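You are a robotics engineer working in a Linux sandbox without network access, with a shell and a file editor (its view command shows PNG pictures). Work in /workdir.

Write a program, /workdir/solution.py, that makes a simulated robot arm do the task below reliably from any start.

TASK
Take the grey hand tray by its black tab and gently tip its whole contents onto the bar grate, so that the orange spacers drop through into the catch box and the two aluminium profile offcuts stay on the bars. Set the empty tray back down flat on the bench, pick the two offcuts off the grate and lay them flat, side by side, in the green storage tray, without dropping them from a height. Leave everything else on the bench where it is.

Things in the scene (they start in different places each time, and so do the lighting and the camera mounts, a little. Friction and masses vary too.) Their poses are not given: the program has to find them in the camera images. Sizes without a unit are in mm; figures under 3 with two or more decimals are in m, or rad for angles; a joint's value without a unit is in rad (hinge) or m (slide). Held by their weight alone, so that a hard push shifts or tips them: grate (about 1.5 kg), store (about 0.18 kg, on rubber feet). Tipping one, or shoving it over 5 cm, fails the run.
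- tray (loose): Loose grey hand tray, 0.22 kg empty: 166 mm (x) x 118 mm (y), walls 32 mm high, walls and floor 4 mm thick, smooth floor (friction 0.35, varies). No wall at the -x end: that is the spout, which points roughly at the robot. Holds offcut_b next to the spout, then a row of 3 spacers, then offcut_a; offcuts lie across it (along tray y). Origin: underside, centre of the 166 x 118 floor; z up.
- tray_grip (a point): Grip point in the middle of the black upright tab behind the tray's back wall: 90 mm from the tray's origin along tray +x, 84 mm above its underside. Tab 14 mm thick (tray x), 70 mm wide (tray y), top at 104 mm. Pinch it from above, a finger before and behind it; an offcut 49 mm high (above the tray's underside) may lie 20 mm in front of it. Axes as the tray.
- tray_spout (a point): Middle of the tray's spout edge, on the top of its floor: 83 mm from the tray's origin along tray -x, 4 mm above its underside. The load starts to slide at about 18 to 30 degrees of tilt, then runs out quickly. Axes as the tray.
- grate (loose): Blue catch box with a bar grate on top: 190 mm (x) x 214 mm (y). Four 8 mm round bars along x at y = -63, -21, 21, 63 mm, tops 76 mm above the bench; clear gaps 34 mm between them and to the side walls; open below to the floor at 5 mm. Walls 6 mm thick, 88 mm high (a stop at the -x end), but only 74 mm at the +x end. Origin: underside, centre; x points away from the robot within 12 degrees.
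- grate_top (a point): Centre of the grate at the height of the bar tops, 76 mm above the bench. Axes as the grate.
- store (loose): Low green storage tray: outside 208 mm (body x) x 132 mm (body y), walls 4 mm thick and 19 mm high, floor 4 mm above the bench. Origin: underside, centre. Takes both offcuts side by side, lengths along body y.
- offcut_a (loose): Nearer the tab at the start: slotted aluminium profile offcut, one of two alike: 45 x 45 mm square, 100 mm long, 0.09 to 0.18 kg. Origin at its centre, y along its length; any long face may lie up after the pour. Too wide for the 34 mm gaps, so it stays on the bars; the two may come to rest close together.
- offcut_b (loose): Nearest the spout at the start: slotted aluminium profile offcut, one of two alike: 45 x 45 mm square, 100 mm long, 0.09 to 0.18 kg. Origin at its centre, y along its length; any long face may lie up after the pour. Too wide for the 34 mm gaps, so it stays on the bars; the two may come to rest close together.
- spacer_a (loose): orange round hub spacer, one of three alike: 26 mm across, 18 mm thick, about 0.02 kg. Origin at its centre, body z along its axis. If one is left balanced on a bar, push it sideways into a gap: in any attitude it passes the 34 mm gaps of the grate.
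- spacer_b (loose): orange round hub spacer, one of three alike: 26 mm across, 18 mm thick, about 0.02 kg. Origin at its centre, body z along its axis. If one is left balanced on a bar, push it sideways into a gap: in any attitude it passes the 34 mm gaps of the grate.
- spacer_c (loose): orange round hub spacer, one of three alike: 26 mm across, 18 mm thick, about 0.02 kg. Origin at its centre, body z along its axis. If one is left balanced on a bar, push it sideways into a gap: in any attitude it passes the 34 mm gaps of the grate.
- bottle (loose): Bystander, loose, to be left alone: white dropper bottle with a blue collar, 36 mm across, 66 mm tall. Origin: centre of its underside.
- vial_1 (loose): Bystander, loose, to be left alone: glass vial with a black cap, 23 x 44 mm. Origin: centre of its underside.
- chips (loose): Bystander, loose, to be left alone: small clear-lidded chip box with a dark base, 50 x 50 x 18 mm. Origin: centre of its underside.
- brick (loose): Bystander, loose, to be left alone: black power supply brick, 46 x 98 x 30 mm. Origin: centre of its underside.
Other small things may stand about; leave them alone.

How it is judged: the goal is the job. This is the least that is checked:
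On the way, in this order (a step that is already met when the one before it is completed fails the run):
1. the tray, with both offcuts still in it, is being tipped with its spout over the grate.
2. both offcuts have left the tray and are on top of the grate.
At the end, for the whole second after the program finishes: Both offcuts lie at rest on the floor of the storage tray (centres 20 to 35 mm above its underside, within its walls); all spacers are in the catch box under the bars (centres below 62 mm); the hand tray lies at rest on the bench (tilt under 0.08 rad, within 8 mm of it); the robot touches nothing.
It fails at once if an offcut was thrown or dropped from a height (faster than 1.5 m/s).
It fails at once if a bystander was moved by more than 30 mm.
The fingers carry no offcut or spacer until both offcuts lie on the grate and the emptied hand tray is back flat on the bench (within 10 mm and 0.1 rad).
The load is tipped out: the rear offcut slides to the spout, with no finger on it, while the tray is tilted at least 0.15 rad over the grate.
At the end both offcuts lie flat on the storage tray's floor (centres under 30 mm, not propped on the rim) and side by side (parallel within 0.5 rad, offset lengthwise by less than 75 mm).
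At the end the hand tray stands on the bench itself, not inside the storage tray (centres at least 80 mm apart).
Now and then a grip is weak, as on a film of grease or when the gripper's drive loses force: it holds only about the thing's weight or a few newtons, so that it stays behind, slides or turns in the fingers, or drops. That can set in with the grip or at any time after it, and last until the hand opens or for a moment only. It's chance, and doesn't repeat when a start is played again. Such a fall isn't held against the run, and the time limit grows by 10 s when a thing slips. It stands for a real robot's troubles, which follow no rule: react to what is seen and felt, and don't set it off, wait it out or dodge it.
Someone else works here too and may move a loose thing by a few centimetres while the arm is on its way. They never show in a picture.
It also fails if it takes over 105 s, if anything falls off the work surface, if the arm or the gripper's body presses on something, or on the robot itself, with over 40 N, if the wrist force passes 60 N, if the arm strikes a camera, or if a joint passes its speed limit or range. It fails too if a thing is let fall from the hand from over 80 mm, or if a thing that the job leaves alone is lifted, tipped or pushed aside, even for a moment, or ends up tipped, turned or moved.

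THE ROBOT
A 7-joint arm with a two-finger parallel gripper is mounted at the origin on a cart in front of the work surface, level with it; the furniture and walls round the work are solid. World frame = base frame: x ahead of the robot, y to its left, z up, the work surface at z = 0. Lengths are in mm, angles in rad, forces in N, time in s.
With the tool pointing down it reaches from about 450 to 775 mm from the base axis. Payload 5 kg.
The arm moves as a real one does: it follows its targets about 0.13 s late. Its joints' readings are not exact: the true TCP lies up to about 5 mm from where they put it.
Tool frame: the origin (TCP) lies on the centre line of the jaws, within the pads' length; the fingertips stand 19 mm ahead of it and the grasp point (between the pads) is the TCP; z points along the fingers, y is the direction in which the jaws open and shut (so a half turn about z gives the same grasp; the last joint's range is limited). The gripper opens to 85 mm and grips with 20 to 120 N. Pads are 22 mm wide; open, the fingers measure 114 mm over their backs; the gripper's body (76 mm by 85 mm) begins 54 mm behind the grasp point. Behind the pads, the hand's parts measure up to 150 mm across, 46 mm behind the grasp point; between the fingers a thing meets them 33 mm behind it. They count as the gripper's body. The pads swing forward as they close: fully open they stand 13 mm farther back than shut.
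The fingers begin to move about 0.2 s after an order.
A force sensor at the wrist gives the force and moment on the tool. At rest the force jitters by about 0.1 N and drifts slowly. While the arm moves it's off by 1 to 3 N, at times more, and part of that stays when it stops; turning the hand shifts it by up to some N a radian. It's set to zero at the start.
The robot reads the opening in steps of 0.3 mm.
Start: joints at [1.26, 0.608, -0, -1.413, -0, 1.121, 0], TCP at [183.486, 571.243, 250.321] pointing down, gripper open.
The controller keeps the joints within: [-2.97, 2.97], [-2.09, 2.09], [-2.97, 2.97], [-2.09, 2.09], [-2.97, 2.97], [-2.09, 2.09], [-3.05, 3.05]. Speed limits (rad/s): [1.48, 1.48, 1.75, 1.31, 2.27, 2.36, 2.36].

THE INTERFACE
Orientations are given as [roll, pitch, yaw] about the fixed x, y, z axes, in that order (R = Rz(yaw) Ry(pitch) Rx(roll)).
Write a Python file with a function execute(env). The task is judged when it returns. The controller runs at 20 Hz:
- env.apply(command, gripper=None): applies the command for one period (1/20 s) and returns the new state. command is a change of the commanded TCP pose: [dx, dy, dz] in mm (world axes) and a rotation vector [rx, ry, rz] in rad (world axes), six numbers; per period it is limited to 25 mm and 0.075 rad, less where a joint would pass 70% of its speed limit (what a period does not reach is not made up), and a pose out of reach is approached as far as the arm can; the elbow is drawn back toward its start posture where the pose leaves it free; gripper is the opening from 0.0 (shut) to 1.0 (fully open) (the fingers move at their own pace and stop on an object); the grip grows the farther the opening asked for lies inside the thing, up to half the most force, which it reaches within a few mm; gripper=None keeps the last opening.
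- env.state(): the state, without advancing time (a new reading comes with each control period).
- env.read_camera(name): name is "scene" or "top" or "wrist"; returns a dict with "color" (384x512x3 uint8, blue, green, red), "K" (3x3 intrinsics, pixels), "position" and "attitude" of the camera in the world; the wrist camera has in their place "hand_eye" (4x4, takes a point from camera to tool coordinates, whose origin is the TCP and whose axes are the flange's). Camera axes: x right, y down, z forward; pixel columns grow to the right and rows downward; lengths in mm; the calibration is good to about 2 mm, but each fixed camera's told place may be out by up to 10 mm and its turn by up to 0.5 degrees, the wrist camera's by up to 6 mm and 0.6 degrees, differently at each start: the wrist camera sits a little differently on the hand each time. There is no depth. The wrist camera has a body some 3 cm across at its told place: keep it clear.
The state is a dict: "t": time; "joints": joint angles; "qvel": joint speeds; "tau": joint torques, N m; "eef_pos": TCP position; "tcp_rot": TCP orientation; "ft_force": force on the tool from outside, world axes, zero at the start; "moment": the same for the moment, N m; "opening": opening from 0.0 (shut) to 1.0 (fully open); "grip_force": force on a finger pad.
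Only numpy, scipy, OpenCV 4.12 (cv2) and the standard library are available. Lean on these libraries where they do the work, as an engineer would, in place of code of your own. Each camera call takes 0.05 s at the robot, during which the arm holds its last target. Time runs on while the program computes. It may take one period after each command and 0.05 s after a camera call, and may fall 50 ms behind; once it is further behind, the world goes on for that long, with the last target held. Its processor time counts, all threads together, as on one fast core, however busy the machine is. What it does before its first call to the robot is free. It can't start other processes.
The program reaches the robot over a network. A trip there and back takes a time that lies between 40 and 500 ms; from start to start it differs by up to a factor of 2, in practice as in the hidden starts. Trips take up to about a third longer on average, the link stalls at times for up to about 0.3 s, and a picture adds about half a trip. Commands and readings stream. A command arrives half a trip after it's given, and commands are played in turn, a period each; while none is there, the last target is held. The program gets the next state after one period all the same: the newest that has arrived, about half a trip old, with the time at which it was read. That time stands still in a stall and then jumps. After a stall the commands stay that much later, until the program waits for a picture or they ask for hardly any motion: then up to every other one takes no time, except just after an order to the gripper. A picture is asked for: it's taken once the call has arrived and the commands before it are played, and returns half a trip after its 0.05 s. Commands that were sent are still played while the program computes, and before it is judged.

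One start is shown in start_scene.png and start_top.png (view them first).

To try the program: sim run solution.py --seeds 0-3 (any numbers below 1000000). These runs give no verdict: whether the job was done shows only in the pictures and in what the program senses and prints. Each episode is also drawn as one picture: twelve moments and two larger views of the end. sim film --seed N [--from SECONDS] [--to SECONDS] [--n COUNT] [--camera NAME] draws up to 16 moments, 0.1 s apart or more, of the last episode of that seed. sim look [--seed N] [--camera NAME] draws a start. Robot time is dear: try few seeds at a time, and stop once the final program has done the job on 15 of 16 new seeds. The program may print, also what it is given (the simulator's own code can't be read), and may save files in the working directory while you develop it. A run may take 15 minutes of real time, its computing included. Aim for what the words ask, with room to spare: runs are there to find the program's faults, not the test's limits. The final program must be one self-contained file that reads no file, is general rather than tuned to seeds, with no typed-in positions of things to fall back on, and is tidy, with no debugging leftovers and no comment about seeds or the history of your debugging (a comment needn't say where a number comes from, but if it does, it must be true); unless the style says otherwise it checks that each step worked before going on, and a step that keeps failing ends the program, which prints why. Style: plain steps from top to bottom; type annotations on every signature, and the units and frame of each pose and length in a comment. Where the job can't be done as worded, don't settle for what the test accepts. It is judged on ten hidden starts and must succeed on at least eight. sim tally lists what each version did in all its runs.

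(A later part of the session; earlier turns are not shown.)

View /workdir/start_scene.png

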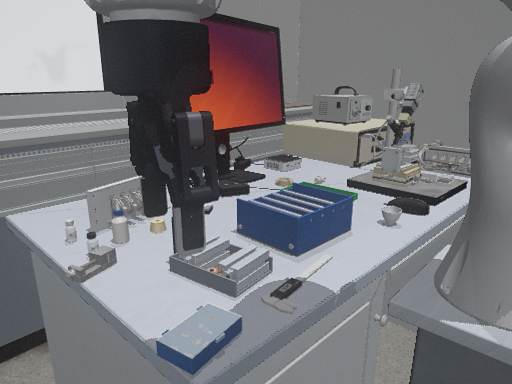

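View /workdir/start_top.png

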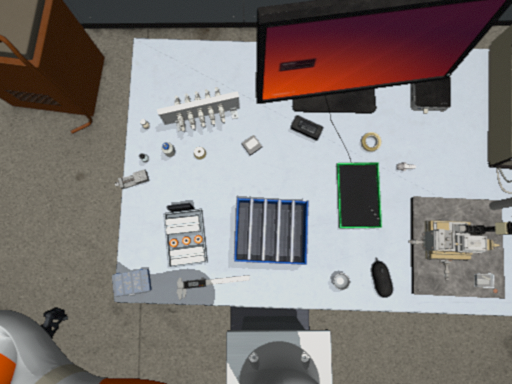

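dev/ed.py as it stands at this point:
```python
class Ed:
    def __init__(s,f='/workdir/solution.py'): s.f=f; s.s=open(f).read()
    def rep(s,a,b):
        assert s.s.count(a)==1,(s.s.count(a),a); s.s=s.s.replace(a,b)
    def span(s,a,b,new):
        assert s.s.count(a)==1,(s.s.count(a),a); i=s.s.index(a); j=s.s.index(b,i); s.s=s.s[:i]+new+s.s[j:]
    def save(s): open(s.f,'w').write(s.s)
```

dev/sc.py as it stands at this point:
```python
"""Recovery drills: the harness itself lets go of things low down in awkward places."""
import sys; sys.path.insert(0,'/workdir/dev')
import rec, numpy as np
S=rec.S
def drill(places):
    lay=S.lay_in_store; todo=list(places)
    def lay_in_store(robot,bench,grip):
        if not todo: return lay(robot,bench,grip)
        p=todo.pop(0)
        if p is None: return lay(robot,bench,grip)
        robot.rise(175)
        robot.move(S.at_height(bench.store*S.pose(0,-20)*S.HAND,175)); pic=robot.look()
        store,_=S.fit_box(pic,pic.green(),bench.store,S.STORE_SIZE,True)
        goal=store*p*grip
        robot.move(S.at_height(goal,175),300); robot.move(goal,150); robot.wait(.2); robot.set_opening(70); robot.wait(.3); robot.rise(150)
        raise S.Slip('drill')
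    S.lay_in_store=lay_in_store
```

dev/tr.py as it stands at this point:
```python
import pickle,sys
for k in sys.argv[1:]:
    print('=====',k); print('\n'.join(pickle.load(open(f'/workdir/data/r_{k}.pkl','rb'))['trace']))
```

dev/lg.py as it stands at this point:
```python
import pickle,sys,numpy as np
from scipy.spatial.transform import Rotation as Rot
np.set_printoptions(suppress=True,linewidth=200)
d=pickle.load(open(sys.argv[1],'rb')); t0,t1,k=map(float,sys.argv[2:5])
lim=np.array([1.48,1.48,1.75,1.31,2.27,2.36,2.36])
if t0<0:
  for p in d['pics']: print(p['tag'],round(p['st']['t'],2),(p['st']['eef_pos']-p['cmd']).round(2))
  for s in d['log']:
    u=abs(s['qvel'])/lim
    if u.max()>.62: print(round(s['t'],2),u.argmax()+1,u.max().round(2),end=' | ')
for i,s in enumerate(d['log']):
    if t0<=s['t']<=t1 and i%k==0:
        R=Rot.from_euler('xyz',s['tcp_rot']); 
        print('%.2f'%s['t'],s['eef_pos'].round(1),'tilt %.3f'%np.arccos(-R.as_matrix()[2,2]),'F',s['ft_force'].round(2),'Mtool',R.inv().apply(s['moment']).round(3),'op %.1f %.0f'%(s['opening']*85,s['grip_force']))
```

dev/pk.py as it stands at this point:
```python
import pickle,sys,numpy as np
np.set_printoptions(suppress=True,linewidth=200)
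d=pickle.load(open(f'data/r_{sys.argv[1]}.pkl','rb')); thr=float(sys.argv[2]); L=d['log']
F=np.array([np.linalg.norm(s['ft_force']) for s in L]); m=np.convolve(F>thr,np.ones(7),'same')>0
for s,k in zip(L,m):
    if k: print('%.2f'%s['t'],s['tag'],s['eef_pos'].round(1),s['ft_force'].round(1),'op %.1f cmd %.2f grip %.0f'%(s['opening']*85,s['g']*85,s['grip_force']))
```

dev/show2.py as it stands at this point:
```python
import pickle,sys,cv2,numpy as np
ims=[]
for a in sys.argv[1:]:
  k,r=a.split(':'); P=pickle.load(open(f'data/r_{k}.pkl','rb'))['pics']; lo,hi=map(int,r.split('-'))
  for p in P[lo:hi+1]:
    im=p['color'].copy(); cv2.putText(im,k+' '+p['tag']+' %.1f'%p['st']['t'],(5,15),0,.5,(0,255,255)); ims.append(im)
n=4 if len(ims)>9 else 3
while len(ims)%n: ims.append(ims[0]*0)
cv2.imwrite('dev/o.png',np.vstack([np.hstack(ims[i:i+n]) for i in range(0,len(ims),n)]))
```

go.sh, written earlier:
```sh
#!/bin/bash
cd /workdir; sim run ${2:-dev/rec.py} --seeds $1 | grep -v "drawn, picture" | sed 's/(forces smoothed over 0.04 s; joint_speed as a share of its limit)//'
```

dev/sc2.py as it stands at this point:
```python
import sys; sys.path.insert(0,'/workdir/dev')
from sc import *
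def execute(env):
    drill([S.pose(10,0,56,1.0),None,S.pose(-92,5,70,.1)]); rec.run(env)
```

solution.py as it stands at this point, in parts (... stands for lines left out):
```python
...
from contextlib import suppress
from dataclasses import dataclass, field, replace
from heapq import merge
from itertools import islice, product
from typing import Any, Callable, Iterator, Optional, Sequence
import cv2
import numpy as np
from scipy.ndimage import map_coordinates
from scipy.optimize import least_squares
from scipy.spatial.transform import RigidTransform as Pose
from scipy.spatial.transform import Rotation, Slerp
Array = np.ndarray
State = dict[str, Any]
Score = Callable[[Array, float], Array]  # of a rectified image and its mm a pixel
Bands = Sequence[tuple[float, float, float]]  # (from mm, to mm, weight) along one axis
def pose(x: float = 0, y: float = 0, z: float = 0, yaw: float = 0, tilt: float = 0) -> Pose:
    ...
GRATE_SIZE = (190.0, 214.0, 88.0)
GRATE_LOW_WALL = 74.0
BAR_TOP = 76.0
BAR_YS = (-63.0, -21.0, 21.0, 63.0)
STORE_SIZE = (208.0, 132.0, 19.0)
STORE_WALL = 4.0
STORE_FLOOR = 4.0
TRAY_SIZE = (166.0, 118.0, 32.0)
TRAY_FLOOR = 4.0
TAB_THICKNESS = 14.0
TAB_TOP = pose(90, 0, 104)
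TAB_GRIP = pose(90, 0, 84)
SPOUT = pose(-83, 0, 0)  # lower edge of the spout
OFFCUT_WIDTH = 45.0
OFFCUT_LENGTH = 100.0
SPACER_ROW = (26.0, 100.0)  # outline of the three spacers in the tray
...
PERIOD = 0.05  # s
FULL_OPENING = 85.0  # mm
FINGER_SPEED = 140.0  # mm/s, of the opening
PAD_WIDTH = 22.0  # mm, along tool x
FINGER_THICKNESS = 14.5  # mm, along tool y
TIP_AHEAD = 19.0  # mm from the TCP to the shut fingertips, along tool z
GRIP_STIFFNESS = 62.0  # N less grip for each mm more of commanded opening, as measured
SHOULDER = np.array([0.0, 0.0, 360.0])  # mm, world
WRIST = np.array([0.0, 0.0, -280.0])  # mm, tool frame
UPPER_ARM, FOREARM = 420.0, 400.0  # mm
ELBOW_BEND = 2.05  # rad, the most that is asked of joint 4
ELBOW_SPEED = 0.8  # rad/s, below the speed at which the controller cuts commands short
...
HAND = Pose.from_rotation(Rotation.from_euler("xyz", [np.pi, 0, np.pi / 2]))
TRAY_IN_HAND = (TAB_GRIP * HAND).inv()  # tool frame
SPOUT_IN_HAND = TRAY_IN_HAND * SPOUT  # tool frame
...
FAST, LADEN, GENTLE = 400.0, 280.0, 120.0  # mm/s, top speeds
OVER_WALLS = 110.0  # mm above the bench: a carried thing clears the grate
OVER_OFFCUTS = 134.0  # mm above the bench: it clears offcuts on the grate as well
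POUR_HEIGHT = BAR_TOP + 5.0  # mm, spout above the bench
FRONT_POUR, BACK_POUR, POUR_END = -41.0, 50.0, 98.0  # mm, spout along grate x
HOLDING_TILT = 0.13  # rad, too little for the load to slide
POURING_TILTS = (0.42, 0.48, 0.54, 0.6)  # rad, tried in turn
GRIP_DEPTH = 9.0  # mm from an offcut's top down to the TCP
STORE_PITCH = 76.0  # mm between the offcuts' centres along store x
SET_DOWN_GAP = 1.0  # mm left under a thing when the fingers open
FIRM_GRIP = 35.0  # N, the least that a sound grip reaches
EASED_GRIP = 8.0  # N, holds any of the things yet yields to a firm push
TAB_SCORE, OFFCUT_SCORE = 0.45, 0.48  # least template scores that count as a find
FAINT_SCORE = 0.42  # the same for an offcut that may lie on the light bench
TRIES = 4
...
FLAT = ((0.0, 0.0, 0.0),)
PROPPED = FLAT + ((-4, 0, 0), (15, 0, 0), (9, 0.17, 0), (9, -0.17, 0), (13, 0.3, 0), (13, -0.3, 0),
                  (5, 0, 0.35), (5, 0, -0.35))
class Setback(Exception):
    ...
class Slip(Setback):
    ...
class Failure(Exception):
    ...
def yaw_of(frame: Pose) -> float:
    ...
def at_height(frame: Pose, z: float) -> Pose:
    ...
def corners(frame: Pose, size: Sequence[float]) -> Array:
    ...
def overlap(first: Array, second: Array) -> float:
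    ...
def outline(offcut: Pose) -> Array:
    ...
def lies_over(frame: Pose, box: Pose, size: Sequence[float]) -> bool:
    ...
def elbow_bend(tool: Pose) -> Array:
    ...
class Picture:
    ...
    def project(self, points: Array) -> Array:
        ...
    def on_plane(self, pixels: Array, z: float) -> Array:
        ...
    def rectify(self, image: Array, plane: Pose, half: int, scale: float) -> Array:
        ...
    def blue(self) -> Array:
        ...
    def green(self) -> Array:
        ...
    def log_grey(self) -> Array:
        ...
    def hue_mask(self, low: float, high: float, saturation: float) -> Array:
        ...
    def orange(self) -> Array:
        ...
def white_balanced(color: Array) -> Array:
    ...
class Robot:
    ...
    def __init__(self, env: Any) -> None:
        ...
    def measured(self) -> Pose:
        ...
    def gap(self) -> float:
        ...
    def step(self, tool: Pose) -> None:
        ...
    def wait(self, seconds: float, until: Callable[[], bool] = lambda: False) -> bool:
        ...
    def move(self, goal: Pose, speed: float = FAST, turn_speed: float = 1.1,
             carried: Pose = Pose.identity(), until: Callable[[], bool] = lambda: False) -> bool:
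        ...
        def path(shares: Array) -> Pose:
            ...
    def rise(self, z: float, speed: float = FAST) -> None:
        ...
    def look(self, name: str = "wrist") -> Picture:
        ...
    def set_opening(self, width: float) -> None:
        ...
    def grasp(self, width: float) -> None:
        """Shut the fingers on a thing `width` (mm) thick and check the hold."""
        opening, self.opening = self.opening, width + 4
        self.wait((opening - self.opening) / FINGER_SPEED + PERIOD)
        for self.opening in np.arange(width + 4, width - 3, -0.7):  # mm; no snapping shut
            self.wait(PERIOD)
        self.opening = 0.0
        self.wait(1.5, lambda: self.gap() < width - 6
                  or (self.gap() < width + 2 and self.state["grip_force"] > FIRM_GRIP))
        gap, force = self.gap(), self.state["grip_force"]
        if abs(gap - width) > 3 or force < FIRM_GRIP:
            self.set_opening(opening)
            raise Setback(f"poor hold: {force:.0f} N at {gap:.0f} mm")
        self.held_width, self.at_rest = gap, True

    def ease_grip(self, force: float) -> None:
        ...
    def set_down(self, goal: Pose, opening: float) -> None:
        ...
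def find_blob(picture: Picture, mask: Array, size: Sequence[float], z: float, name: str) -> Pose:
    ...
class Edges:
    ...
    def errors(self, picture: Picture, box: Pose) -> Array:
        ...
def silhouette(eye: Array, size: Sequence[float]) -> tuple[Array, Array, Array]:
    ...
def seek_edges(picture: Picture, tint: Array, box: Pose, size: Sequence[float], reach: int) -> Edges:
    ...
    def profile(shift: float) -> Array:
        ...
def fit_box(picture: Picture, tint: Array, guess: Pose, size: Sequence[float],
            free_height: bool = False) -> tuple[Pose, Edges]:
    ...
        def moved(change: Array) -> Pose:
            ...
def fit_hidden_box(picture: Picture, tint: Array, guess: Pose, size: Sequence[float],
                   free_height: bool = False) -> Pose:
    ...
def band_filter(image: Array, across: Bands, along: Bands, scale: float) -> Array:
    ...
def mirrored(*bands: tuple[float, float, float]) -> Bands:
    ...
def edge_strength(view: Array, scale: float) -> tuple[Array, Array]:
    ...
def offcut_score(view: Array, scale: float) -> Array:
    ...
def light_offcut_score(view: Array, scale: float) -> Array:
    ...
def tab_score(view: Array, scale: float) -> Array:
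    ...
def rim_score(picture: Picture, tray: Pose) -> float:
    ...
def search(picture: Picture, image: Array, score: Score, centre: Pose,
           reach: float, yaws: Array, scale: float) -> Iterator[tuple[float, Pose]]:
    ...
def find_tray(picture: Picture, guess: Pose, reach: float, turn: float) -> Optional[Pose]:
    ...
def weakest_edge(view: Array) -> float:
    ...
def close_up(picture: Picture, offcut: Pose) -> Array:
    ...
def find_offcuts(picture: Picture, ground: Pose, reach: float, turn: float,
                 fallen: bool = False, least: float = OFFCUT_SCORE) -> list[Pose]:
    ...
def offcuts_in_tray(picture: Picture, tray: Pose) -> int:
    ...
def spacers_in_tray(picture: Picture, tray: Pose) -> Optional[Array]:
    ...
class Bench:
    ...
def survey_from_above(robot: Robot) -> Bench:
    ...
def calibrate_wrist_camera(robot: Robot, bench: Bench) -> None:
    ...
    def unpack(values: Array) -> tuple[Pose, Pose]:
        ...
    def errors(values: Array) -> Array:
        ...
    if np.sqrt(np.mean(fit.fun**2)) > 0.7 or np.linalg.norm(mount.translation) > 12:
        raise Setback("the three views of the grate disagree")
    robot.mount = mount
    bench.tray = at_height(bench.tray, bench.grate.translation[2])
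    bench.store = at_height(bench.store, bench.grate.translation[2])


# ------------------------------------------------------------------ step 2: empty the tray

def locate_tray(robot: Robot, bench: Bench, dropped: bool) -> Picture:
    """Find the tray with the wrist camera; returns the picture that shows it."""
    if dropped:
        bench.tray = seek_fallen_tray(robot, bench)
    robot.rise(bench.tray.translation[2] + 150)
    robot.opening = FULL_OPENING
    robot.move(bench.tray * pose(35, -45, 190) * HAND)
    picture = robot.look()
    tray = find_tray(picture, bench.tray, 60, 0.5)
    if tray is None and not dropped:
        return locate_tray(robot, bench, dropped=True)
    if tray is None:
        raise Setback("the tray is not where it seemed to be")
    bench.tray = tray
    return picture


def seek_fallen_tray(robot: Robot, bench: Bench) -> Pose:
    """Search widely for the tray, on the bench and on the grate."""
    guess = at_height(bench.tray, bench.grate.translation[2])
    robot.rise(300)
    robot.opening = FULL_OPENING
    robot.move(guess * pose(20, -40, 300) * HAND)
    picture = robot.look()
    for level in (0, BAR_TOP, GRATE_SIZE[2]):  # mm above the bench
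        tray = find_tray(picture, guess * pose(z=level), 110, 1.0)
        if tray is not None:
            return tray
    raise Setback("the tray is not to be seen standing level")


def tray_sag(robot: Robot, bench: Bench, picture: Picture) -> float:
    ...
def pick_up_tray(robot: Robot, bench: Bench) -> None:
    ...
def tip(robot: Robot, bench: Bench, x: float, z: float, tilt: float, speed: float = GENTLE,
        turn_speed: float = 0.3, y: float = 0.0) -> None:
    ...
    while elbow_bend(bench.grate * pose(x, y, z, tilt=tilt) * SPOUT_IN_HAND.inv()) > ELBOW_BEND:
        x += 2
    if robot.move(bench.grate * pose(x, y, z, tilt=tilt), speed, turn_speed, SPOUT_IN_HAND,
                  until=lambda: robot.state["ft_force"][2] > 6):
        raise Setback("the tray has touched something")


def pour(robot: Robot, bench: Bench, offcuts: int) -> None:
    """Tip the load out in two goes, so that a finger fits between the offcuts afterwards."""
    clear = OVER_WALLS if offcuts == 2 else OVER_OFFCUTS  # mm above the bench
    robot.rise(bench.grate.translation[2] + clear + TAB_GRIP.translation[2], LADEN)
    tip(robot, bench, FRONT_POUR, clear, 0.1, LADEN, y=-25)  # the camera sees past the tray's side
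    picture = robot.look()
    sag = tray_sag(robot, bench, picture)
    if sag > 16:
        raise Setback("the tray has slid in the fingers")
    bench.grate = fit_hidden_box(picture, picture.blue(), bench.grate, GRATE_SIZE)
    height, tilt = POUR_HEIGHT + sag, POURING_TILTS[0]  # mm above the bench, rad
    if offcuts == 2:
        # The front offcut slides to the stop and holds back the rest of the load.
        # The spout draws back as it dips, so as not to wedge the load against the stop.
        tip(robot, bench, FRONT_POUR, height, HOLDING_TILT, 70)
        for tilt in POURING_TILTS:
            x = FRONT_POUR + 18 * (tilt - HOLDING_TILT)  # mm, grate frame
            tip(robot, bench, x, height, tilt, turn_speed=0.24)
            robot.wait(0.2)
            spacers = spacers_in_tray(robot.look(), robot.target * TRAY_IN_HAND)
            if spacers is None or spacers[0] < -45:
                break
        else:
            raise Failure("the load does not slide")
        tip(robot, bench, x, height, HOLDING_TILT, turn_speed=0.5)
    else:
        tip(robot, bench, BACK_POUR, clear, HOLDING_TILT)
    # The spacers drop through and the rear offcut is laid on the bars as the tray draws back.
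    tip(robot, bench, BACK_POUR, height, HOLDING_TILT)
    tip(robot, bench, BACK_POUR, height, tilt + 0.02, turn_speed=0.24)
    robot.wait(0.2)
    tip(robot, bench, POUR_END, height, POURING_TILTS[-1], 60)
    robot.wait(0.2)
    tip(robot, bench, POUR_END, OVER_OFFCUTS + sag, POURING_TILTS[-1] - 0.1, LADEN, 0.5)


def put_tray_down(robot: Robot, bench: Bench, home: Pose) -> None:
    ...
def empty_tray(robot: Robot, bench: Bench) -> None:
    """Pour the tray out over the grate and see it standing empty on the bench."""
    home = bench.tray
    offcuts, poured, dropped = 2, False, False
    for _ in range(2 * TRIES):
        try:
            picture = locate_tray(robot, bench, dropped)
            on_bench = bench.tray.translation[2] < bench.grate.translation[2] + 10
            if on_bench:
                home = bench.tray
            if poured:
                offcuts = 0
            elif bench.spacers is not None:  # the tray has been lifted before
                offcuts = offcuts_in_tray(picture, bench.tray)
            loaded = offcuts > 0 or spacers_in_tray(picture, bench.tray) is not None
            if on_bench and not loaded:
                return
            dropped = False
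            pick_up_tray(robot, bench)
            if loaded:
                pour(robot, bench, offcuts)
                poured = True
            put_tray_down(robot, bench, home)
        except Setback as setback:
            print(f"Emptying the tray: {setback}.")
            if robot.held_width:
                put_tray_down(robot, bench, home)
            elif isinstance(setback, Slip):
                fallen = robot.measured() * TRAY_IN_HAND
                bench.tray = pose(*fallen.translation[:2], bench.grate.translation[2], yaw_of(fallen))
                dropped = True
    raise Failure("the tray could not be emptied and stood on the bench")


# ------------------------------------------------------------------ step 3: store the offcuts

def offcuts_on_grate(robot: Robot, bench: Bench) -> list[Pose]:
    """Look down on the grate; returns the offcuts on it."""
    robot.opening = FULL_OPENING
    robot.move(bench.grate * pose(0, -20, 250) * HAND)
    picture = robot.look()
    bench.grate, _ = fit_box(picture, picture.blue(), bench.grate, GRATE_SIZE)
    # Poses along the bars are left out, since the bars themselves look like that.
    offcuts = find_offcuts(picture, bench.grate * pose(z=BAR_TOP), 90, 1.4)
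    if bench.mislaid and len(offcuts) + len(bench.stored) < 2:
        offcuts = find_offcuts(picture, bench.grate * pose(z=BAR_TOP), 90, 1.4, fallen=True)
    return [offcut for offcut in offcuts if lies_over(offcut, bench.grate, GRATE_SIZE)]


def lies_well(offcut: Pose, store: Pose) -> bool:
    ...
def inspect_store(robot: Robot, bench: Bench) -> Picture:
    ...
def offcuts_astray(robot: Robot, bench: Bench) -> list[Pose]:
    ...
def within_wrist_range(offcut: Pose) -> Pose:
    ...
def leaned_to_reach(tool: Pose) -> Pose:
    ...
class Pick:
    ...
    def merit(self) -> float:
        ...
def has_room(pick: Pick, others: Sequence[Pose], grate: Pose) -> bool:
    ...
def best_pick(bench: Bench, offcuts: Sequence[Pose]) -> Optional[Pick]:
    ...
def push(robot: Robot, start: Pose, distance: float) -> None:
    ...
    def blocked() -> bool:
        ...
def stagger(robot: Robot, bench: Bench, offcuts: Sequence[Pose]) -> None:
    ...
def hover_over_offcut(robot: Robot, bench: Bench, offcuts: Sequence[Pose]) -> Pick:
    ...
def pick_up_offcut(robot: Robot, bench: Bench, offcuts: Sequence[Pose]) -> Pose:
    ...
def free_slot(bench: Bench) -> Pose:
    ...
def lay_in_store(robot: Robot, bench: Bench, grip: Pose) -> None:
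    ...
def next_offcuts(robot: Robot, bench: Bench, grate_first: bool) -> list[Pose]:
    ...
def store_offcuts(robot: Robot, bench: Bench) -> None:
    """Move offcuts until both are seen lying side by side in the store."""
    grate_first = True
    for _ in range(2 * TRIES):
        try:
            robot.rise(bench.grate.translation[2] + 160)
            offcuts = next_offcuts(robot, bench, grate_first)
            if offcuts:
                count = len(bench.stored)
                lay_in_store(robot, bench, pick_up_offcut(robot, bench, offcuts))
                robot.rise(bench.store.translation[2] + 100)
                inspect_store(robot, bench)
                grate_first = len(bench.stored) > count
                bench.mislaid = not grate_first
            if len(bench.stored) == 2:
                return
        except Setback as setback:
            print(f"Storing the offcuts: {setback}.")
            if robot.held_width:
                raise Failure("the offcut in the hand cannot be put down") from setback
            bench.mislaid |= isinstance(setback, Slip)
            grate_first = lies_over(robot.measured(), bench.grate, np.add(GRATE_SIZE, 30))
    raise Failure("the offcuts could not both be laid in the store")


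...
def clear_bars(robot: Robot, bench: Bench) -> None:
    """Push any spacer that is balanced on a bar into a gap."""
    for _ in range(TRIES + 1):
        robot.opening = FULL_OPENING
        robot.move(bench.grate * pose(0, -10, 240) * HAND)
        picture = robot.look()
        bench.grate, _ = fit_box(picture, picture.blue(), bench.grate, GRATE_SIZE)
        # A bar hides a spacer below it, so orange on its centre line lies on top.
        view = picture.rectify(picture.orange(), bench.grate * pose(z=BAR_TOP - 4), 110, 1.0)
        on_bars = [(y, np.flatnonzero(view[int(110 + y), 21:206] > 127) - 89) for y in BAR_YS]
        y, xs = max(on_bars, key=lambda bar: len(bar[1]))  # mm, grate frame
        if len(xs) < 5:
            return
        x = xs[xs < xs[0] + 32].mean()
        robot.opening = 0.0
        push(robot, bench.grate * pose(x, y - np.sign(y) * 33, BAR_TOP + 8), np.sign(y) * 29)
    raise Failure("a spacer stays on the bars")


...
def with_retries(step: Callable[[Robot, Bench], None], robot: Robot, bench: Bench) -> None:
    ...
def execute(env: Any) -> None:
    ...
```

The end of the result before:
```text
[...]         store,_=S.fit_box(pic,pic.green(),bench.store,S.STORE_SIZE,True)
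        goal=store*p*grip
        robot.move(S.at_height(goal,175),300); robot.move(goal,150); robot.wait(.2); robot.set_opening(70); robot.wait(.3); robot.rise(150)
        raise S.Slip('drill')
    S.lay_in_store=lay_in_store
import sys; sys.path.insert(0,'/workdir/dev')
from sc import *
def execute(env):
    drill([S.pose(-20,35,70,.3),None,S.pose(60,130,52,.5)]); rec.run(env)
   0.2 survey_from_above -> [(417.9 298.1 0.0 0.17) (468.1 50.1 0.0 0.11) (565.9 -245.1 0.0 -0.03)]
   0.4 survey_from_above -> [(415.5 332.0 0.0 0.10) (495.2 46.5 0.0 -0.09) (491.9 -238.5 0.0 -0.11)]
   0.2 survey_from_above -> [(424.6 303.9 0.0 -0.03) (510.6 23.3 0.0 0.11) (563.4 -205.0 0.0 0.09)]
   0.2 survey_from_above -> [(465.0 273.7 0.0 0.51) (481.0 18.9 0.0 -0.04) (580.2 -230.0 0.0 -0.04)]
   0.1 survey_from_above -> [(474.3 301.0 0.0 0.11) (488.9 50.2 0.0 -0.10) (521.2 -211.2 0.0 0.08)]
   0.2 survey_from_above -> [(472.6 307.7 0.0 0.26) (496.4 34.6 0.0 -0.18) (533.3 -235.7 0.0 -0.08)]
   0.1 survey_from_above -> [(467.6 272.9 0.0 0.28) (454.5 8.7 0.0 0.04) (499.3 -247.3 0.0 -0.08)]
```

```bash
cd /workdir/dev && cat > e.py <<'E'
from ed import Ed
e=Ed()
e.rep("""        for self.opening in np.arange(width + 4, width - 3, -0.7):  # mm; no snapping shut
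            self.wait(PERIOD)
""","""        while self.opening > width - 2:  # slowly, so as not to snap shut
            self.opening -= 0.7
            self.wait(PERIOD)
""")
e.span("def locate_tray(","def seek_fallen_tray",'''def locate_tray(robot: Robot, bench: Bench, dropped: bool) -> Picture:
    """Find the tray with the wrist camera; returns the picture that shows it."""
    for search_first in (dropped, True):
        if search_first:
            bench.tray = seek_fallen_tray(robot, bench)
        robot.rise(bench.tray.translation[2] + 150)
        robot.opening = FULL_OPENING
        robot.move(bench.tray * pose(35, -45, 190) * HAND)
        picture = robot.look()
        tray = find_tray(picture, bench.tray, 60, 0.5)
        if tray is not None:
            bench.tray = tray
            return picture
    raise Setback("the tray is not where it seemed to be")


''')
e.rep("""        try:
            picture = locate_tray(robot, bench, dropped)
""","""        try:
            if robot.held_width:  # a pour was broken off
                put_tray_down(robot, bench, home)
            picture = locate_tray(robot, bench, dropped)
""")
e.rep("""            if robot.held_width:
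                put_tray_down(robot, bench, home)
            elif isinstance(setback, Slip):
""","""            if isinstance(setback, Slip):
""")
e.rep("""        x = xs[xs < xs[0] + 32].mean()
        robot.opening = 0.0
""","""        x = max(xs[xs < xs[0] + 32].mean(), -72)  # mm, grate frame; the fingers miss the stop
""")
# one helper for the view of the grate
e.rep('''def offcuts_on_grate(robot: Robot, bench: Bench) -> list[Pose]:
    """Look down on the grate; returns the offcuts on it."""
    robot.opening = FULL_OPENING
    robot.move(bench.grate * pose(0, -20, 250) * HAND)
    picture = robot.look()
    bench.grate, _ = fit_box(picture, picture.blue(), bench.grate, GRATE_SIZE)
''','''def inspect_grate(robot: Robot, bench: Bench) -> Picture:
    """Look down on the grate and note where it stands now."""
    robot.opening = FULL_OPENING
    robot.move(bench.grate * pose(0, -20, 250) * HAND)
    picture = robot.look()
    bench.grate, _ = fit_box(picture, picture.blue(), bench.grate, GRATE_SIZE)
    return picture


def offcuts_on_grate(robot: Robot, bench: Bench) -> list[Pose]:
    """The offcuts that a fresh look shows on the grate."""
    picture = inspect_grate(robot, bench)
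''')
e.rep("""        robot.opening = FULL_OPENING
        robot.move(bench.grate * pose(0, -10, 240) * HAND)
        picture = robot.look()
        bench.grate, _ = fit_box(picture, picture.blue(), bench.grate, GRATE_SIZE)
""","""        picture = inspect_grate(robot, bench)
""")
e.save()
E
python3 e.py && cat > sc3.py <<'E'
import sys; sys.path.insert(0,'/workdir/dev')
from sc import *
def execute(env):
    drill([S.pose(20,125,52,1.2)])
    cb=S.clear_bars
    def clear_bars(robot,bench):
        S.inspect_grate(robot,bench)
        S.push(robot,bench.grate*S.pose(-72,63-33,S.BAR_TOP+8),29)
        cb(robot,bench)
    S.clear_bars=clear_bars
    rec.run(env)
E
cd .. && dev/go.sh 10 dev/sc3.py
```

```text
seed 10: stopped at 45.55 s: the force at the wrist passed 60 N (45.55 s, 0.46 s of it while the program computed)
  peaks : {'wrist_N': 85.0, 'joint_speed': 0.47}
  printed:
    saved 391750 pictures 14 mount [ 4.8 -5.2 -1.6]
1 run
```

```bash
cd /workdir && python3 dev/tr.py 391750 | tail -22; python3 dev/lg.py data/r_391750.pkl 42 46 0.2; sim film --seed 10 --from 41 --to 45.5 --n 8; ls -t pics | head -3
```

```text
  10.2 find_tray -> (454.5 335.9 -3.8 0.19)
  12.2 spacers_in_tray -> [-8.2 -1.5]
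  13.4 spacers_in_tray -> [-7.9 -1.7]
  13.4 tray_sag -> 0.77
  13.4 pick_up_tray -> None
  17.0 spacers_in_tray -> [-8.1 -1.9]
  17.0 tray_sag -> 0.98
  17.0 fit_box -> [(509.4 17.9 -3.8 -0.13) n=64]
  20.6 spacers_in_tray -> [-67.3  49. ]
  26.6 pour -> None
  32.9 put_tray_down -> None
  34.6 rim_score -> 0.88
  34.6 find_tray -> (454.5 335.8 -3.8 0.20)
  34.6 locate_tray -> picture
  34.6 spacers_in_tray -> None
  36.5 fit_box -> [(509.0 18.3 -3.8 -0.13) n=161]
  36.7 find_offcuts -> [(516.3 16.0 117.2 -0.12) (441.9 26.0 117.2 -0.12)]
  36.7 offcuts_on_grate -> [(516.3 16.0 117.2 -0.12) (441.9 26.0 117.2 -0.12)]
  36.7 best_pick -> pick (516.3 16.0 117.2 -0.12) along 0 play 12 draw 0
  37.9 find_offcuts -> [(516.2 15.3 117.2 -0.11)]
  40.5 pick_up_offcut -> (0.0 0.0 -9.0 1.57)
  42.7 fit_box -> [(539.8 -254.9 -1.9 0.09) n=139]
picture: /workdir/pics/part_3_10.png
part_3_10.png
film_25_10.png
film_24_5.png
```

View /workdir/pics/part_3_10.png

```bash
cd /workdir && cat dev/lg.py; python3 dev/tr.py 391750 | head -8; python3 - <<'E'
import pickle,numpy as np
np.set_printoptions(suppress=True,precision=1)
d=pickle.load(open('data/r_391750.pkl','rb'))
for s in d['log'][-30::2]: print(round(s['t'],2),np.array(s['eef_pos']),np.array(s['ft_force']),round(s['opening']*85,1),round(s['grip_force']))
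E
```

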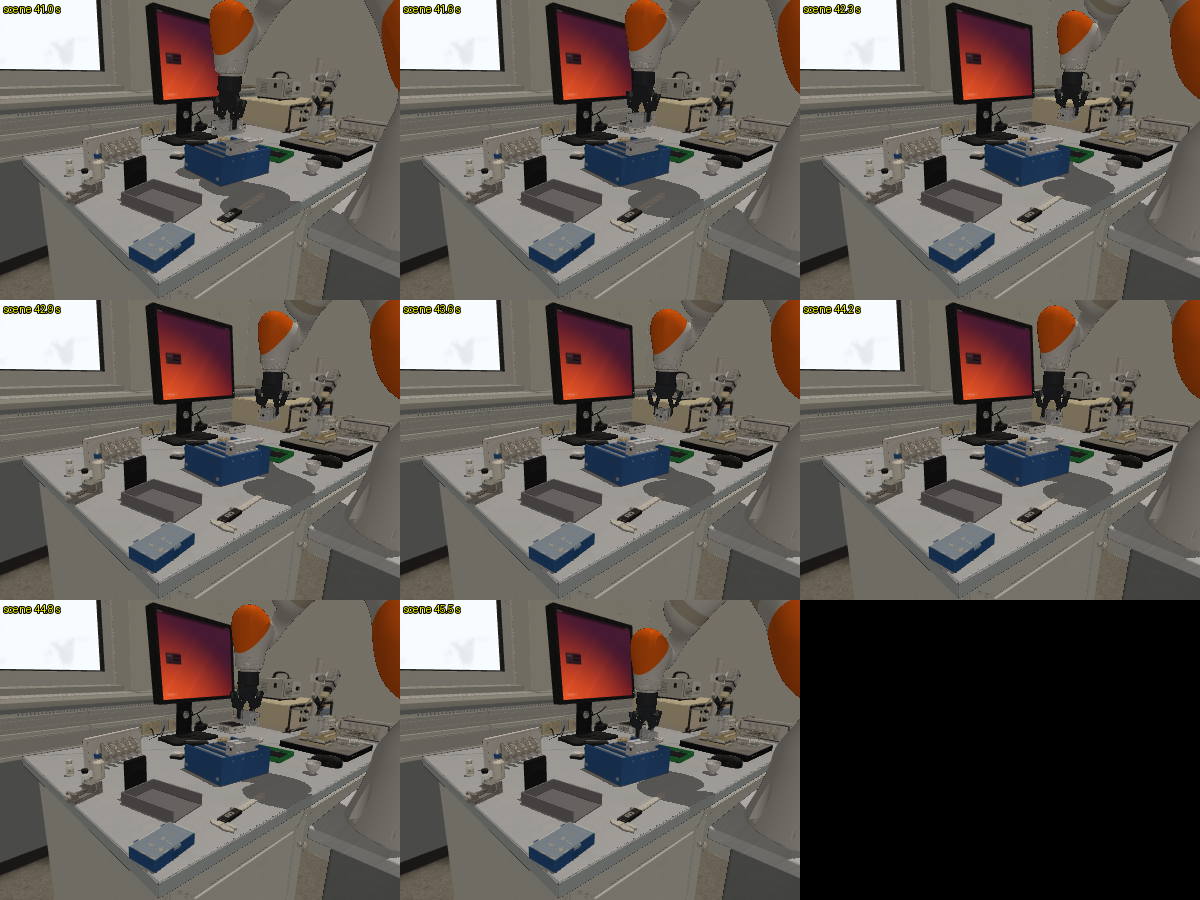

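```text
import pickle,sys,numpy as np
from scipy.spatial.transform import Rotation as Rot
np.set_printoptions(suppress=True,linewidth=200)
d=pickle.load(open(sys.argv[1],'rb')); t0,t1,k=map(float,sys.argv[2:5])
lim=np.array([1.48,1.48,1.75,1.31,2.27,2.36,2.36])
if t0<0:
  for p in d['pics']: print(p['tag'],round(p['st']['t'],2),(p['st']['eef_pos']-p['cmd']).round(2))
  for s in d['log']:
    u=abs(s['qvel'])/lim
    if u.max()>.62: print(round(s['t'],2),u.argmax()+1,u.max().round(2),end=' | ')
for i,s in enumerate(d['log']):
    if t0<=s['t']<=t1 and i%k==0:
        R=Rot.from_euler('xyz',s['tcp_rot']); 
        print('%.2f'%s['t'],s['eef_pos'].round(1),'tilt %.3f'%np.arccos(-R.as_matrix()[2,2]),'F',s['ft_force'].round(2),'Mtool',R.inv().apply(s['moment']).round(3),'op %.1f %.0f'%(s['opening']*85,s['grip_force']))
===== 391750
   0.2 survey_from_above -> [(443.7 336.5 0.0 0.18) (504.9 20.3 0.0 -0.14) (534.2 -249.5 0.0 0.08)]
   3.8 fit_box -> [(502.4 22.3 -3.9 -0.13) n=196]
   5.5 fit_box -> [(501.5 17.5 -3.6 -0.13) n=193]
   7.1 fit_box -> [(503.3 13.0 -3.5 -0.13) n=185]
   7.1 calibrate_wrist_camera -> None
   9.0 rim_score -> 0.86
   9.0 find_tray -> (454.2 337.4 -3.8 0.19)
43.97 [ 543.5 -185.7  174.9] [-0.5 -0.3 -1.5] 44.0 61
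44.05 [ 544.4 -175.7  174.9] [-0.9 -0.6 -1.9] 44.0 61
44.15 [ 545.4 -164.3  174.9] [-0.  -0.2 -1.7] 44.0 61
44.27 [ 546.5 -152.5  175. ] [-0.2 -0.4 -0.7] 44.0 61
44.37 [ 547.2 -144.2  174.9] [ 0.1 -1.3 -1.8] 44.0 61
44.47 [ 547.8 -137.6  174.9] [-0.4 -1.1 -1.4] 44.0 61
44.56 [ 548.2 -133.   174.9] [ 0.   0.1 -1.5] 44.0 61
44.65 [ 548.4 -130.2  174.9] [ 1.  -0.1 -1.1] 44.0 61
44.77 [ 548.6 -128.9  174.5] [ 0.5 -0.5 -0.6] 44.0 61
44.87 [ 548.6 -128.7  171.9] [ 0.2 -0.8 -1. ] 44.0 61
44.97 [ 548.7 -128.7  166.6] [ 0.3 -0.7 -1.8] 44.0 61
45.06 [ 548.7 -128.6  159.4] [ 0.5 -0.6 -1.2] 44.0 61
45.16 [ 548.7 -128.6  149.2] [ 0.2 -0.8 -0.8] 44.0 61
45.27 [ 548.7 -128.6  136. ] [-0.5 -1.3 -1.2] 44.0 61
45.37 [ 548.7 -128.7  122.5] [-0.7 -0.8 -0.6] 44.0 61
```

```bash
cd /workdir && sed -i 's/S.pose(20,125,52,1.2)/S.pose(60,130,52,.5)/' dev/sc3.py && dev/go.sh 3 dev/sc3.py; python3 dev/tr.py 404712 | sed -n '/offcuts_on_grate/,$p'; python3 dev/pk.py 404712 12; ls -t pics | head -1
```

```text
seed 3: stopped at 105.01 s: out of time (105.01 s, 2.9 s of it while the program computed)
  peaks : {'wrist_N': 7.44, 'joint_speed': 0.42}; upsets: ['grate was moved 25 mm at 2.3 s']
  printed:
    Emptying the tray: the grate or the store is not to be seen past the load.
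    Emptying the tray: the grate or the store is not to be seen past the load.
    Emptying the tray: the grate or the store is not to be seen past the load.
    Emptying the tray: the grate or the store is not to be seen past the load.
    Emptying the tray: the grate or the store is not to be seen past the load.
    Emptying the tray: the grate or the store is not to be seen past the load.
    Emptying the tray: the grate or the store is not to be seen past the load.
    saved 404712 pictures 39 mount [ 1.4 -1.9 -0.6]
1 run
film_26_3.png
```

```bash
cd /workdir && python3 dev/tr.py 404712 | head -50; python3 dev/show2.py 404712:1-9
```

View /workdir/dev/o.png

```text
===== 404712
   0.1 survey_from_above -> [(467.6 272.9 0.0 0.28) (454.5 8.7 0.0 0.04) (499.3 -247.3 0.0 -0.08)]
   3.7 fit_box -> [(441.3 41.2 1.2 0.04) n=194]
   5.1 fit_box -> [(441.8 39.6 1.1 0.04) n=192]
   6.5 fit_box -> [(443.0 38.2 1.4 0.04) n=183]
   6.5 calibrate_wrist_camera -> None
   8.0 rim_score -> 0.85
   8.0 find_tray -> (479.2 286.5 1.0 0.28)
   8.0 locate_tray -> picture
   9.2 rim_score -> 0.64
   9.2 find_tray -> (480.1 286.1 1.0 0.27)
  11.1 spacers_in_tray -> [-9.  -0.5]
  12.0 spacers_in_tray -> [-8.8 -0.2]
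  12.0 tray_sag -> 0.87
  12.0 pick_up_tray -> None
  14.9 spacers_in_tray -> [-8.8 -0.4]
  14.9 tray_sag -> 0.61
  14.9 fit_box !! Setback('the outline of the grate or the store does not fit the picture')
  14.9 fit_box !! Setback('the outline of the grate or the store does not fit the picture')
  14.9 fit_box !! Setback('the outline of the grate or the store does not fit the picture')
  14.9 fit_box !! Setback('the outline of the grate or the store does not fit the picture')
  15.2 fit_box !! Setback('the outline of the grate or the store does not fit the picture')
  15.2 pour !! Setback('the grate or the store is not to be seen past the load')
  20.9 put_tray_down -> None
  22.5 rim_score -> 0.86
  22.5 find_tray -> (480.2 286.0 1.0 0.28)
  22.5 locate_tray -> picture
  22.6 find_offcuts -> [(519.0 297.5 50.0 0.29) (425.9 271.1 50.0 0.27)]
  22.6 offcuts_in_tray -> 2
  23.7 rim_score -> 0.65
  23.7 find_tray -> (480.8 286.3 1.0 0.27)
  25.5 spacers_in_tray -> [-9.   0.3]
  26.5 spacers_in_tray -> [-8.8  0.6]
  26.5 tray_sag -> 0.87
  26.5 pick_up_tray -> None
  29.4 spacers_in_tray -> [-8.7  0.6]
  29.4 tray_sag -> 0.98
  29.4 fit_box !! Setback('the outline of the grate or the store does not fit the picture')
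  29.4 fit_box !! Setback('the outline of the grate or the store does not fit the picture')
  29.4 fit_box !! Setback('too little of the grate or the store is in view')
  29.5 fit_box !! Setback('the outline of the grate or the store does not fit the picture')
  29.6 fit_box !! Setback('the outline of the grate or the store does not fit the picture')
  29.6 pour !! Setback('the grate or the store is not to be seen past the load')
  35.8 put_tray_down -> None
  37.4 rim_score -> 0.85
  37.4 find_tray -> (480.9 286.2 1.0 0.28)
  37.4 locate_tray -> picture
  37.5 find_offcuts -> [(519.7 297.7 50.0 0.29) (426.6 271.3 50.0 0.27)]
  37.5 offcuts_in_tray -> 2
  38.6 rim_score -> 0.65
```

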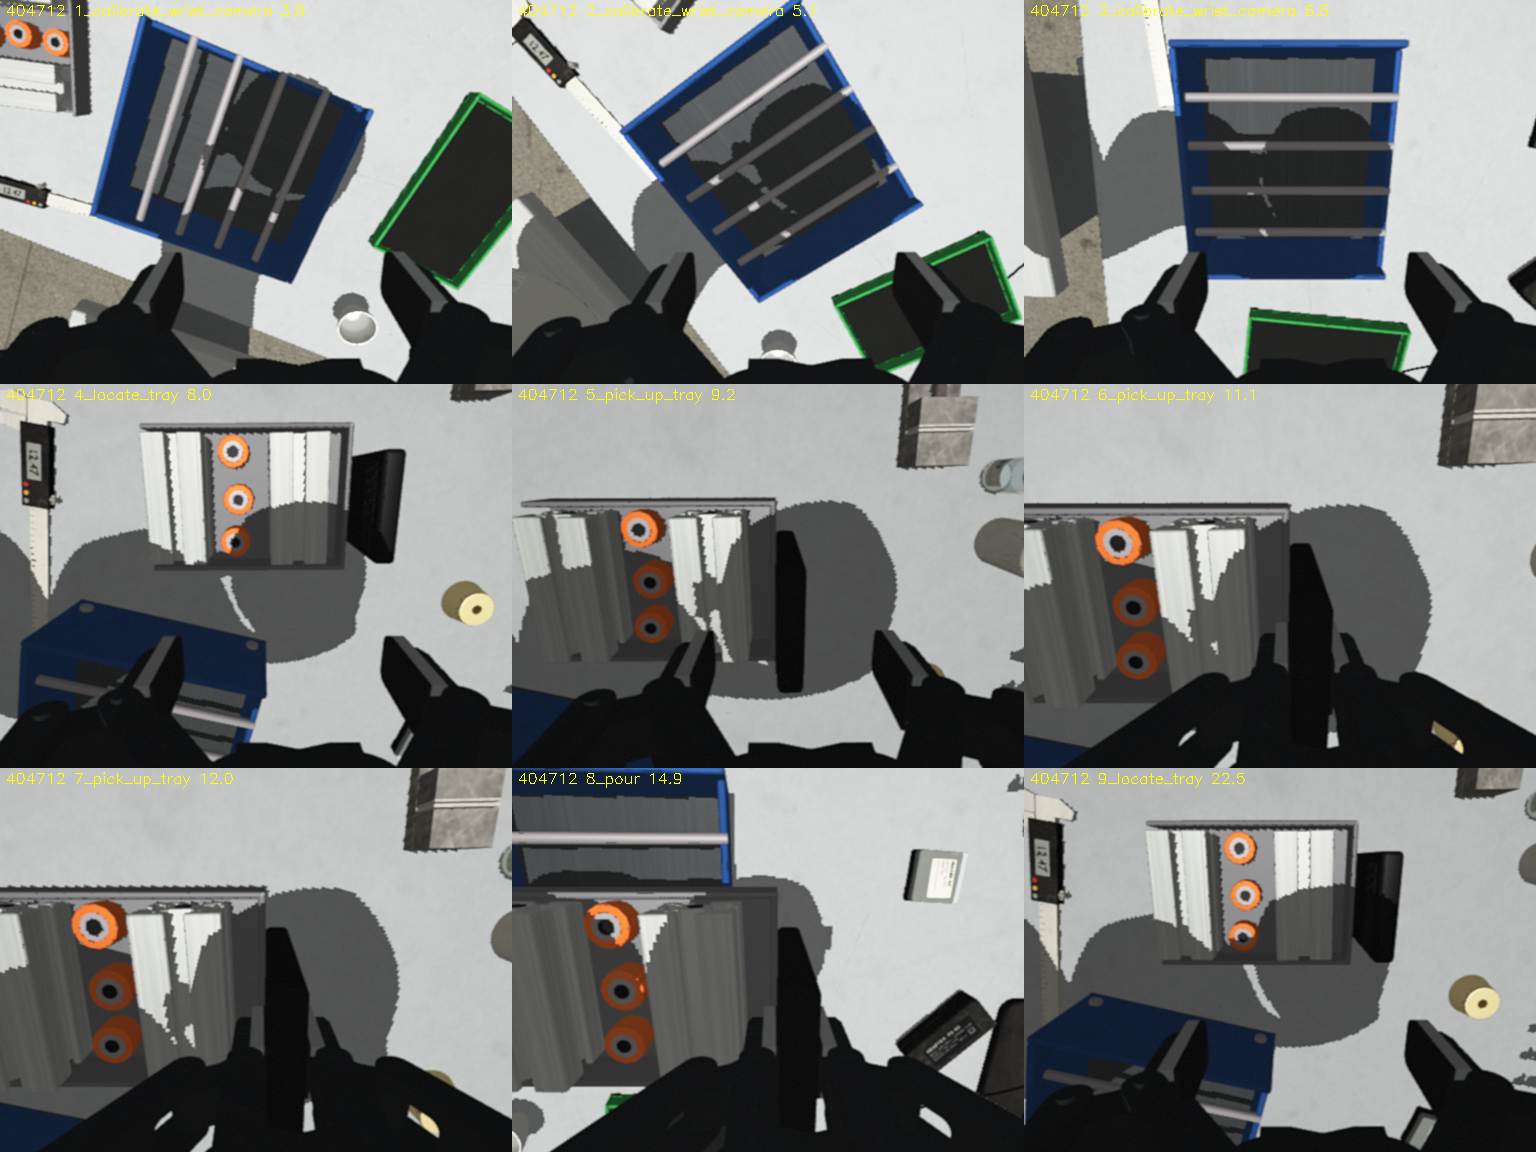

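```bash
cd /workdir/dev && cat > e.py <<'E'
from ed import Ed
e=Ed()
e.rep('''def pour(robot: Robot, bench: Bench, offcuts: int) -> None:
''','''def carry_over_grate(robot: Robot, bench: Bench, z: float) -> Picture:
    """Bring the spout over the grate at height z (mm, grate frame) and see where that stands now.

    Only a strip of it shows past the tray, so the tray is swung aside if need be.
    """
    robot.rise(bench.grate.translation[2] + z + TAB_GRIP.translation[2], LADEN)
    for y in (0, 30, -30):  # mm, grate frame
        tip(robot, bench, FRONT_POUR, z, 0.1, LADEN, y=y)
        picture = robot.look()
        with suppress(Setback):
            bench.grate = fit_hidden_box(picture, picture.blue(), bench.grate, GRATE_SIZE)
            return picture
    raise Setback("the grate is not where it was")


def pour(robot: Robot, bench: Bench, offcuts: int) -> None:
''')
e.span("    robot.rise(bench.grate.translation[2] + clear + TAB_GRIP.translation[2], LADEN)\n","    height, tilt = POUR",'''    sag = tray_sag(robot, bench, carry_over_grate(robot, bench, clear))
    if sag > 16:
        raise Setback("the tray has slid in the fingers")
''')
e.rep("""                put_tray_down(robot, bench, home)
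            picture = locate_tray""","""                put_tray_down(robot, bench, home)
                robot.rise(bench.grate.translation[2] + 160)
                inspect_grate(robot, bench)
            picture = locate_tray""")
# inspect_grate is now used by steps 2 to 4
i=e.s.index("def inspect_grate("); j=e.s.index("def offcuts_on_grate(")
f=e.s[i:j]; e.s=e.s[:i]+e.s[j:]
e.rep("# ------------------------------------------------------------------ step 2: empty the tray\n",f+"# ------------------------------------------------------------------ step 2: empty the tray\n")
e.save()
E
python3 e.py; cd ..; cat > dev/sc4.py <<'E'
import sys; sys.path.insert(0,'/workdir/dev')
from sc import *
def execute(env):
    drill([S.pose(60,130,52,.5)])
    cb=S.clear_bars; co=S.carry_over_grate
    def carry(robot,bench,z):
        bench.grate=bench.grate*S.pose(10,-30); S.carry_over_grate=co   # as if the grate had been moved
        return co(robot,bench,z)
    def clear_bars(robot,bench):
        S.inspect_grate(robot,bench)
        S.push(robot,bench.grate*S.pose(-30,63-33,S.BAR_TOP+8),29)
        cb(robot,bench)
    S.clear_bars=clear_bars; S.carry_over_grate=carry
    rec.run(env)
E
dev/go.sh 3 dev/sc4.py; python3 dev/tr.py 404712 | sed -n '/pick_up_tray/,$p'; python3 dev/pk.py 404712 12; ls -t pics | head -1
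```

```text
seed 3: ran (92.84 s, 16.71 s of it while the program computed)
  peaks : {'wrist_N': 10.92, 'joint_speed': 0.46}; upsets: ['grate was moved 25 mm at 2.3 s']
  printed:
    Storing the offcuts: drill.
    Storing the offcuts: an offcut is nowhere to be seen.
    Storing the offcuts: an offcut is nowhere to be seen.
    Storing the offcuts: an offcut is nowhere to be seen.
    Storing the offcuts: an offcut is nowhere to be seen.
    Storing the offcuts: an offcut is nowhere to be seen.
    Storing the offcuts: an offcut is nowhere to be seen.
    Storing the offcuts: an offcut is nowhere to be seen.
    Stopped: the offcuts could not both be laid in the store.
    saved 404712 pictures 41 mount [ 1.4 -1.6 -0.5]
1 run
  12.0 pick_up_tray -> None
  14.9 fit_box -> [(443.8 40.9 1.0 0.04) n=39]
  14.9 fit_box !! Setback('the outline of the grate or the store does not fit the picture')
  14.9 fit_box !! Setback('too little of the grate or the store is in view')
  14.9 fit_box !! Setback('the outline of the grate or the store does not fit the picture')
  14.9 fit_box !! Setback('too little of the grate or the store is in view')
  14.9 spacers_in_tray -> [-8.7  0.5]
  14.9 tray_sag -> 0.85
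  18.6 spacers_in_tray -> [-68.3  51.6]
  24.7 pour -> None
  29.6 put_tray_down -> None
  31.2 rim_score -> 0.86
  31.2 find_tray -> (479.4 285.7 1.0 0.28)
  31.2 locate_tray -> picture
  31.2 spacers_in_tray -> None
  32.8 fit_box -> [(444.4 40.8 1.0 0.03) n=160]
  33.0 find_offcuts -> [(456.5 40.0 122.0 0.04) (377.7 38.1 122.0 0.04)]
  33.0 offcuts_on_grate -> [(456.5 40.0 122.0 0.04) (377.7 38.1 122.0 0.04)]
  33.0 best_pick -> pick (456.5 40.0 122.0 0.04) along 0 play 12 draw 0
  34.2 find_offcuts -> [(457.2 40.8 122.0 0.04)]
  36.6 pick_up_offcut -> (0.0 0.0 -9.0 1.57)
  38.7 fit_box -> [(502.3 -237.3 3.1 -0.08) n=139]
  42.8 lay_in_store !! Slip('drill')
  44.4 fit_box -> [(502.3 -237.4 1.0 -0.08) n=163]
  44.4 find_offcuts -> []
  44.4 inspect_store -> picture
  45.0 find_offcuts -> []
  46.9 find_offcuts -> []
  46.9 offcuts_astray -> []
  48.3 fit_box -> [(444.6 41.1 1.0 0.03) n=160]
  48.5 find_offcuts -> [(377.9 38.4 122.0 0.04)]
  48.9 find_offcuts -> [(377.6 38.0 122.0 0.04)]
  48.9 offcuts_on_grate -> [(377.6 38.0 122.0 0.04)]
  49.4 fit_box -> [(444.6 40.9 1.0 0.03) n=159]
  49.6 find_offcuts -> [(377.9 38.1 122.0 0.04)]
  49.9 find_offcuts -> [(377.6 37.8 122.0 0.02)]
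  49.9 offcuts_on_grate -> [(377.6 37.8 122.0 0.02)]
  51.5 fit_box -> [(502.3 -237.4 1.0 -0.08) n=161]
  51.5 find_offcuts -> []
  51.5 inspect_store -> picture
  52.0 find_offcuts -> []
  54.2 find_offcuts -> []
  54.2 offcuts_astray -> []
  55.6 fit_box -> [(444.5 41.1 1.0 0.03) n=160]
  55.8 find_offcuts -> [(377.8 38.3 122.0 0.04)]
  56.1 find_offcuts -> [(377.5 38.0 122.0 0.03)]
  56.1 offcuts_on_grate -> [(377.5 38.0 122.0 0.03)]
  56.6 fit_box -> [(444.7 40.9 1.0 0.03) n=158]
  56.8 find_offcuts -> [(378.0 38.1 122.0 0.04)]
  57.0 find_offcuts -> [(377.7 38.5 122.0 0.02)]
  57.0 offcuts_on_grate -> [(377.7 38.5 122.0 0.02)]
  58.8 fit_box -> [(502.4 -237.5 1.0 -0.08) n=160]
  58.8 find_offcuts -> []
  58.8 inspect_store -> picture
  59.3 find_offcuts -> []
  61.2 find_offcuts -> []
  61.2 offcuts_astray -> []
  62.6 fit_box -> [(444.5 41.1 1.0 0.03) n=160]
  62.8 find_offcuts -> [(377.8 38.3 122.0 0.04)]
  63.1 find_offcuts -> [(377.5 38.0 122.0 0.02)]
  63.1 offcuts_on_grate -> [(377.5 38.0 122.0 0.02)]
  63.6 fit_box -> [(444.6 40.9 1.0 0.03) n=159]
  63.8 find_offcuts -> [(377.9 38.1 122.0 0.04)]
  64.0 find_offcuts -> [(377.6 37.8 122.0 0.02)]
  64.0 offcuts_on_grate -> [(377.6 37.8 122.0 0.02)]
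  65.6 fit_box -> [(502.3 -237.4 1.0 -0.08) n=161]
  65.7 find_offcuts -> []
  65.7 inspect_store -> picture
  66.0 find_offcuts -> []
  67.9 find_offcuts -> []
  67.9 offcuts_astray -> []
  69.3 fit_box -> [(444.5 41.0 1.0 0.03) n=160]
  69.6 find_offcuts -> [(377.8 38.3 122.0 0.04)]
  70.0 find_offcuts -> [(377.5 38.0 122.0 0.02)]
  70.0 offcuts_on_grate -> [(377.5 38.0 122.0 0.02)]
  70.5 fit_box -> [(444.7 40.9 1.0 0.03) n=159]
  70.7 find_offcuts -> [(378.0 38.1 122.0 0.04)]
  71.0 find_offcuts -> [(377.7 38.5 122.0 0.02)]
  71.0 offcuts_on_grate -> [(377.7 38.5 122.0 0.02)]
  72.7 fit_box -> [(502.3 -237.5 1.0 -0.08) n=163]
  72.8 find_offcuts -> []
  72.8 inspect_store -> picture
  73.3 find_offcuts -> []
  75.3 find_offcuts -> []
  75.3 offcuts_astray -> []
  76.7 fit_box -> [(444.6 41.1 1.0 0.03) n=160]
  76.9 find_offcuts -> [(377.8 38.3 122.0 0.04)]
  77.1 find_offcuts -> [(377.5 37.9 122.0 0.03)]
  77.1 offcuts_on_grate -> [(377.5 37.9 122.0 0.03)]
  77.6 fit_box -> [(444.6 40.9 1.0 0.03) n=158]
  77.8 find_offcuts -> [(377.9 38.1 122.0 0.04)]
  78.0 find_offcuts -> [(377.6 38.5 122.0 0.02)]
  78.0 offcuts_on_grate -> [(377.6 38.5 122.0 0.02)]
  79.7 fit_box -> [(502.4 -237.4 1.0 -0.08) n=160]
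  79.7 find_offcuts -> []
  79.7 inspect_store -> picture
  80.1 find_offcuts -> []
  82.0 find_offcuts -> []
  82.0 offcuts_astray -> []
  83.5 fit_box -> [(444.6 41.0 1.0 0.03) n=160]
  83.8 find_offcuts -> [(377.9 38.3 122.0 0.04)]
  84.1 find_offcuts -> [(377.6 38.0 122.0 0.02)]
  84.1 offcuts_on_grate -> [(377.6 38.0 122.0 0.02)]
  84.7 fit_box -> [(444.6 40.9 1.0 0.03) n=159]
  84.8 find_offcuts -> [(377.9 38.1 122.0 0.04)]
  85.1 find_offcuts -> [(377.7 37.8 122.0 0.02)]
  85.1 offcuts_on_grate -> [(377.7 37.8 122.0 0.02)]
  86.8 fit_box -> [(502.3 -237.4 1.0 -0.08) n=165]
  86.9 find_offcuts -> []
  86.9 inspect_store -> picture
  87.6 find_offcuts -> []
  89.5 find_offcuts -> []
  89.5 offcuts_astray -> []
  90.9 fit_box -> [(444.6 41.0 1.0 0.03) n=160]
  91.1 find_offcuts -> [(377.8 38.4 122.0 0.04)]
  91.4 find_offcuts -> [(377.6 38.0 122.0 0.04)]
  91.4 offcuts_on_grate -> [(377.6 38.0 122.0 0.04)]
film_27_3.png
```

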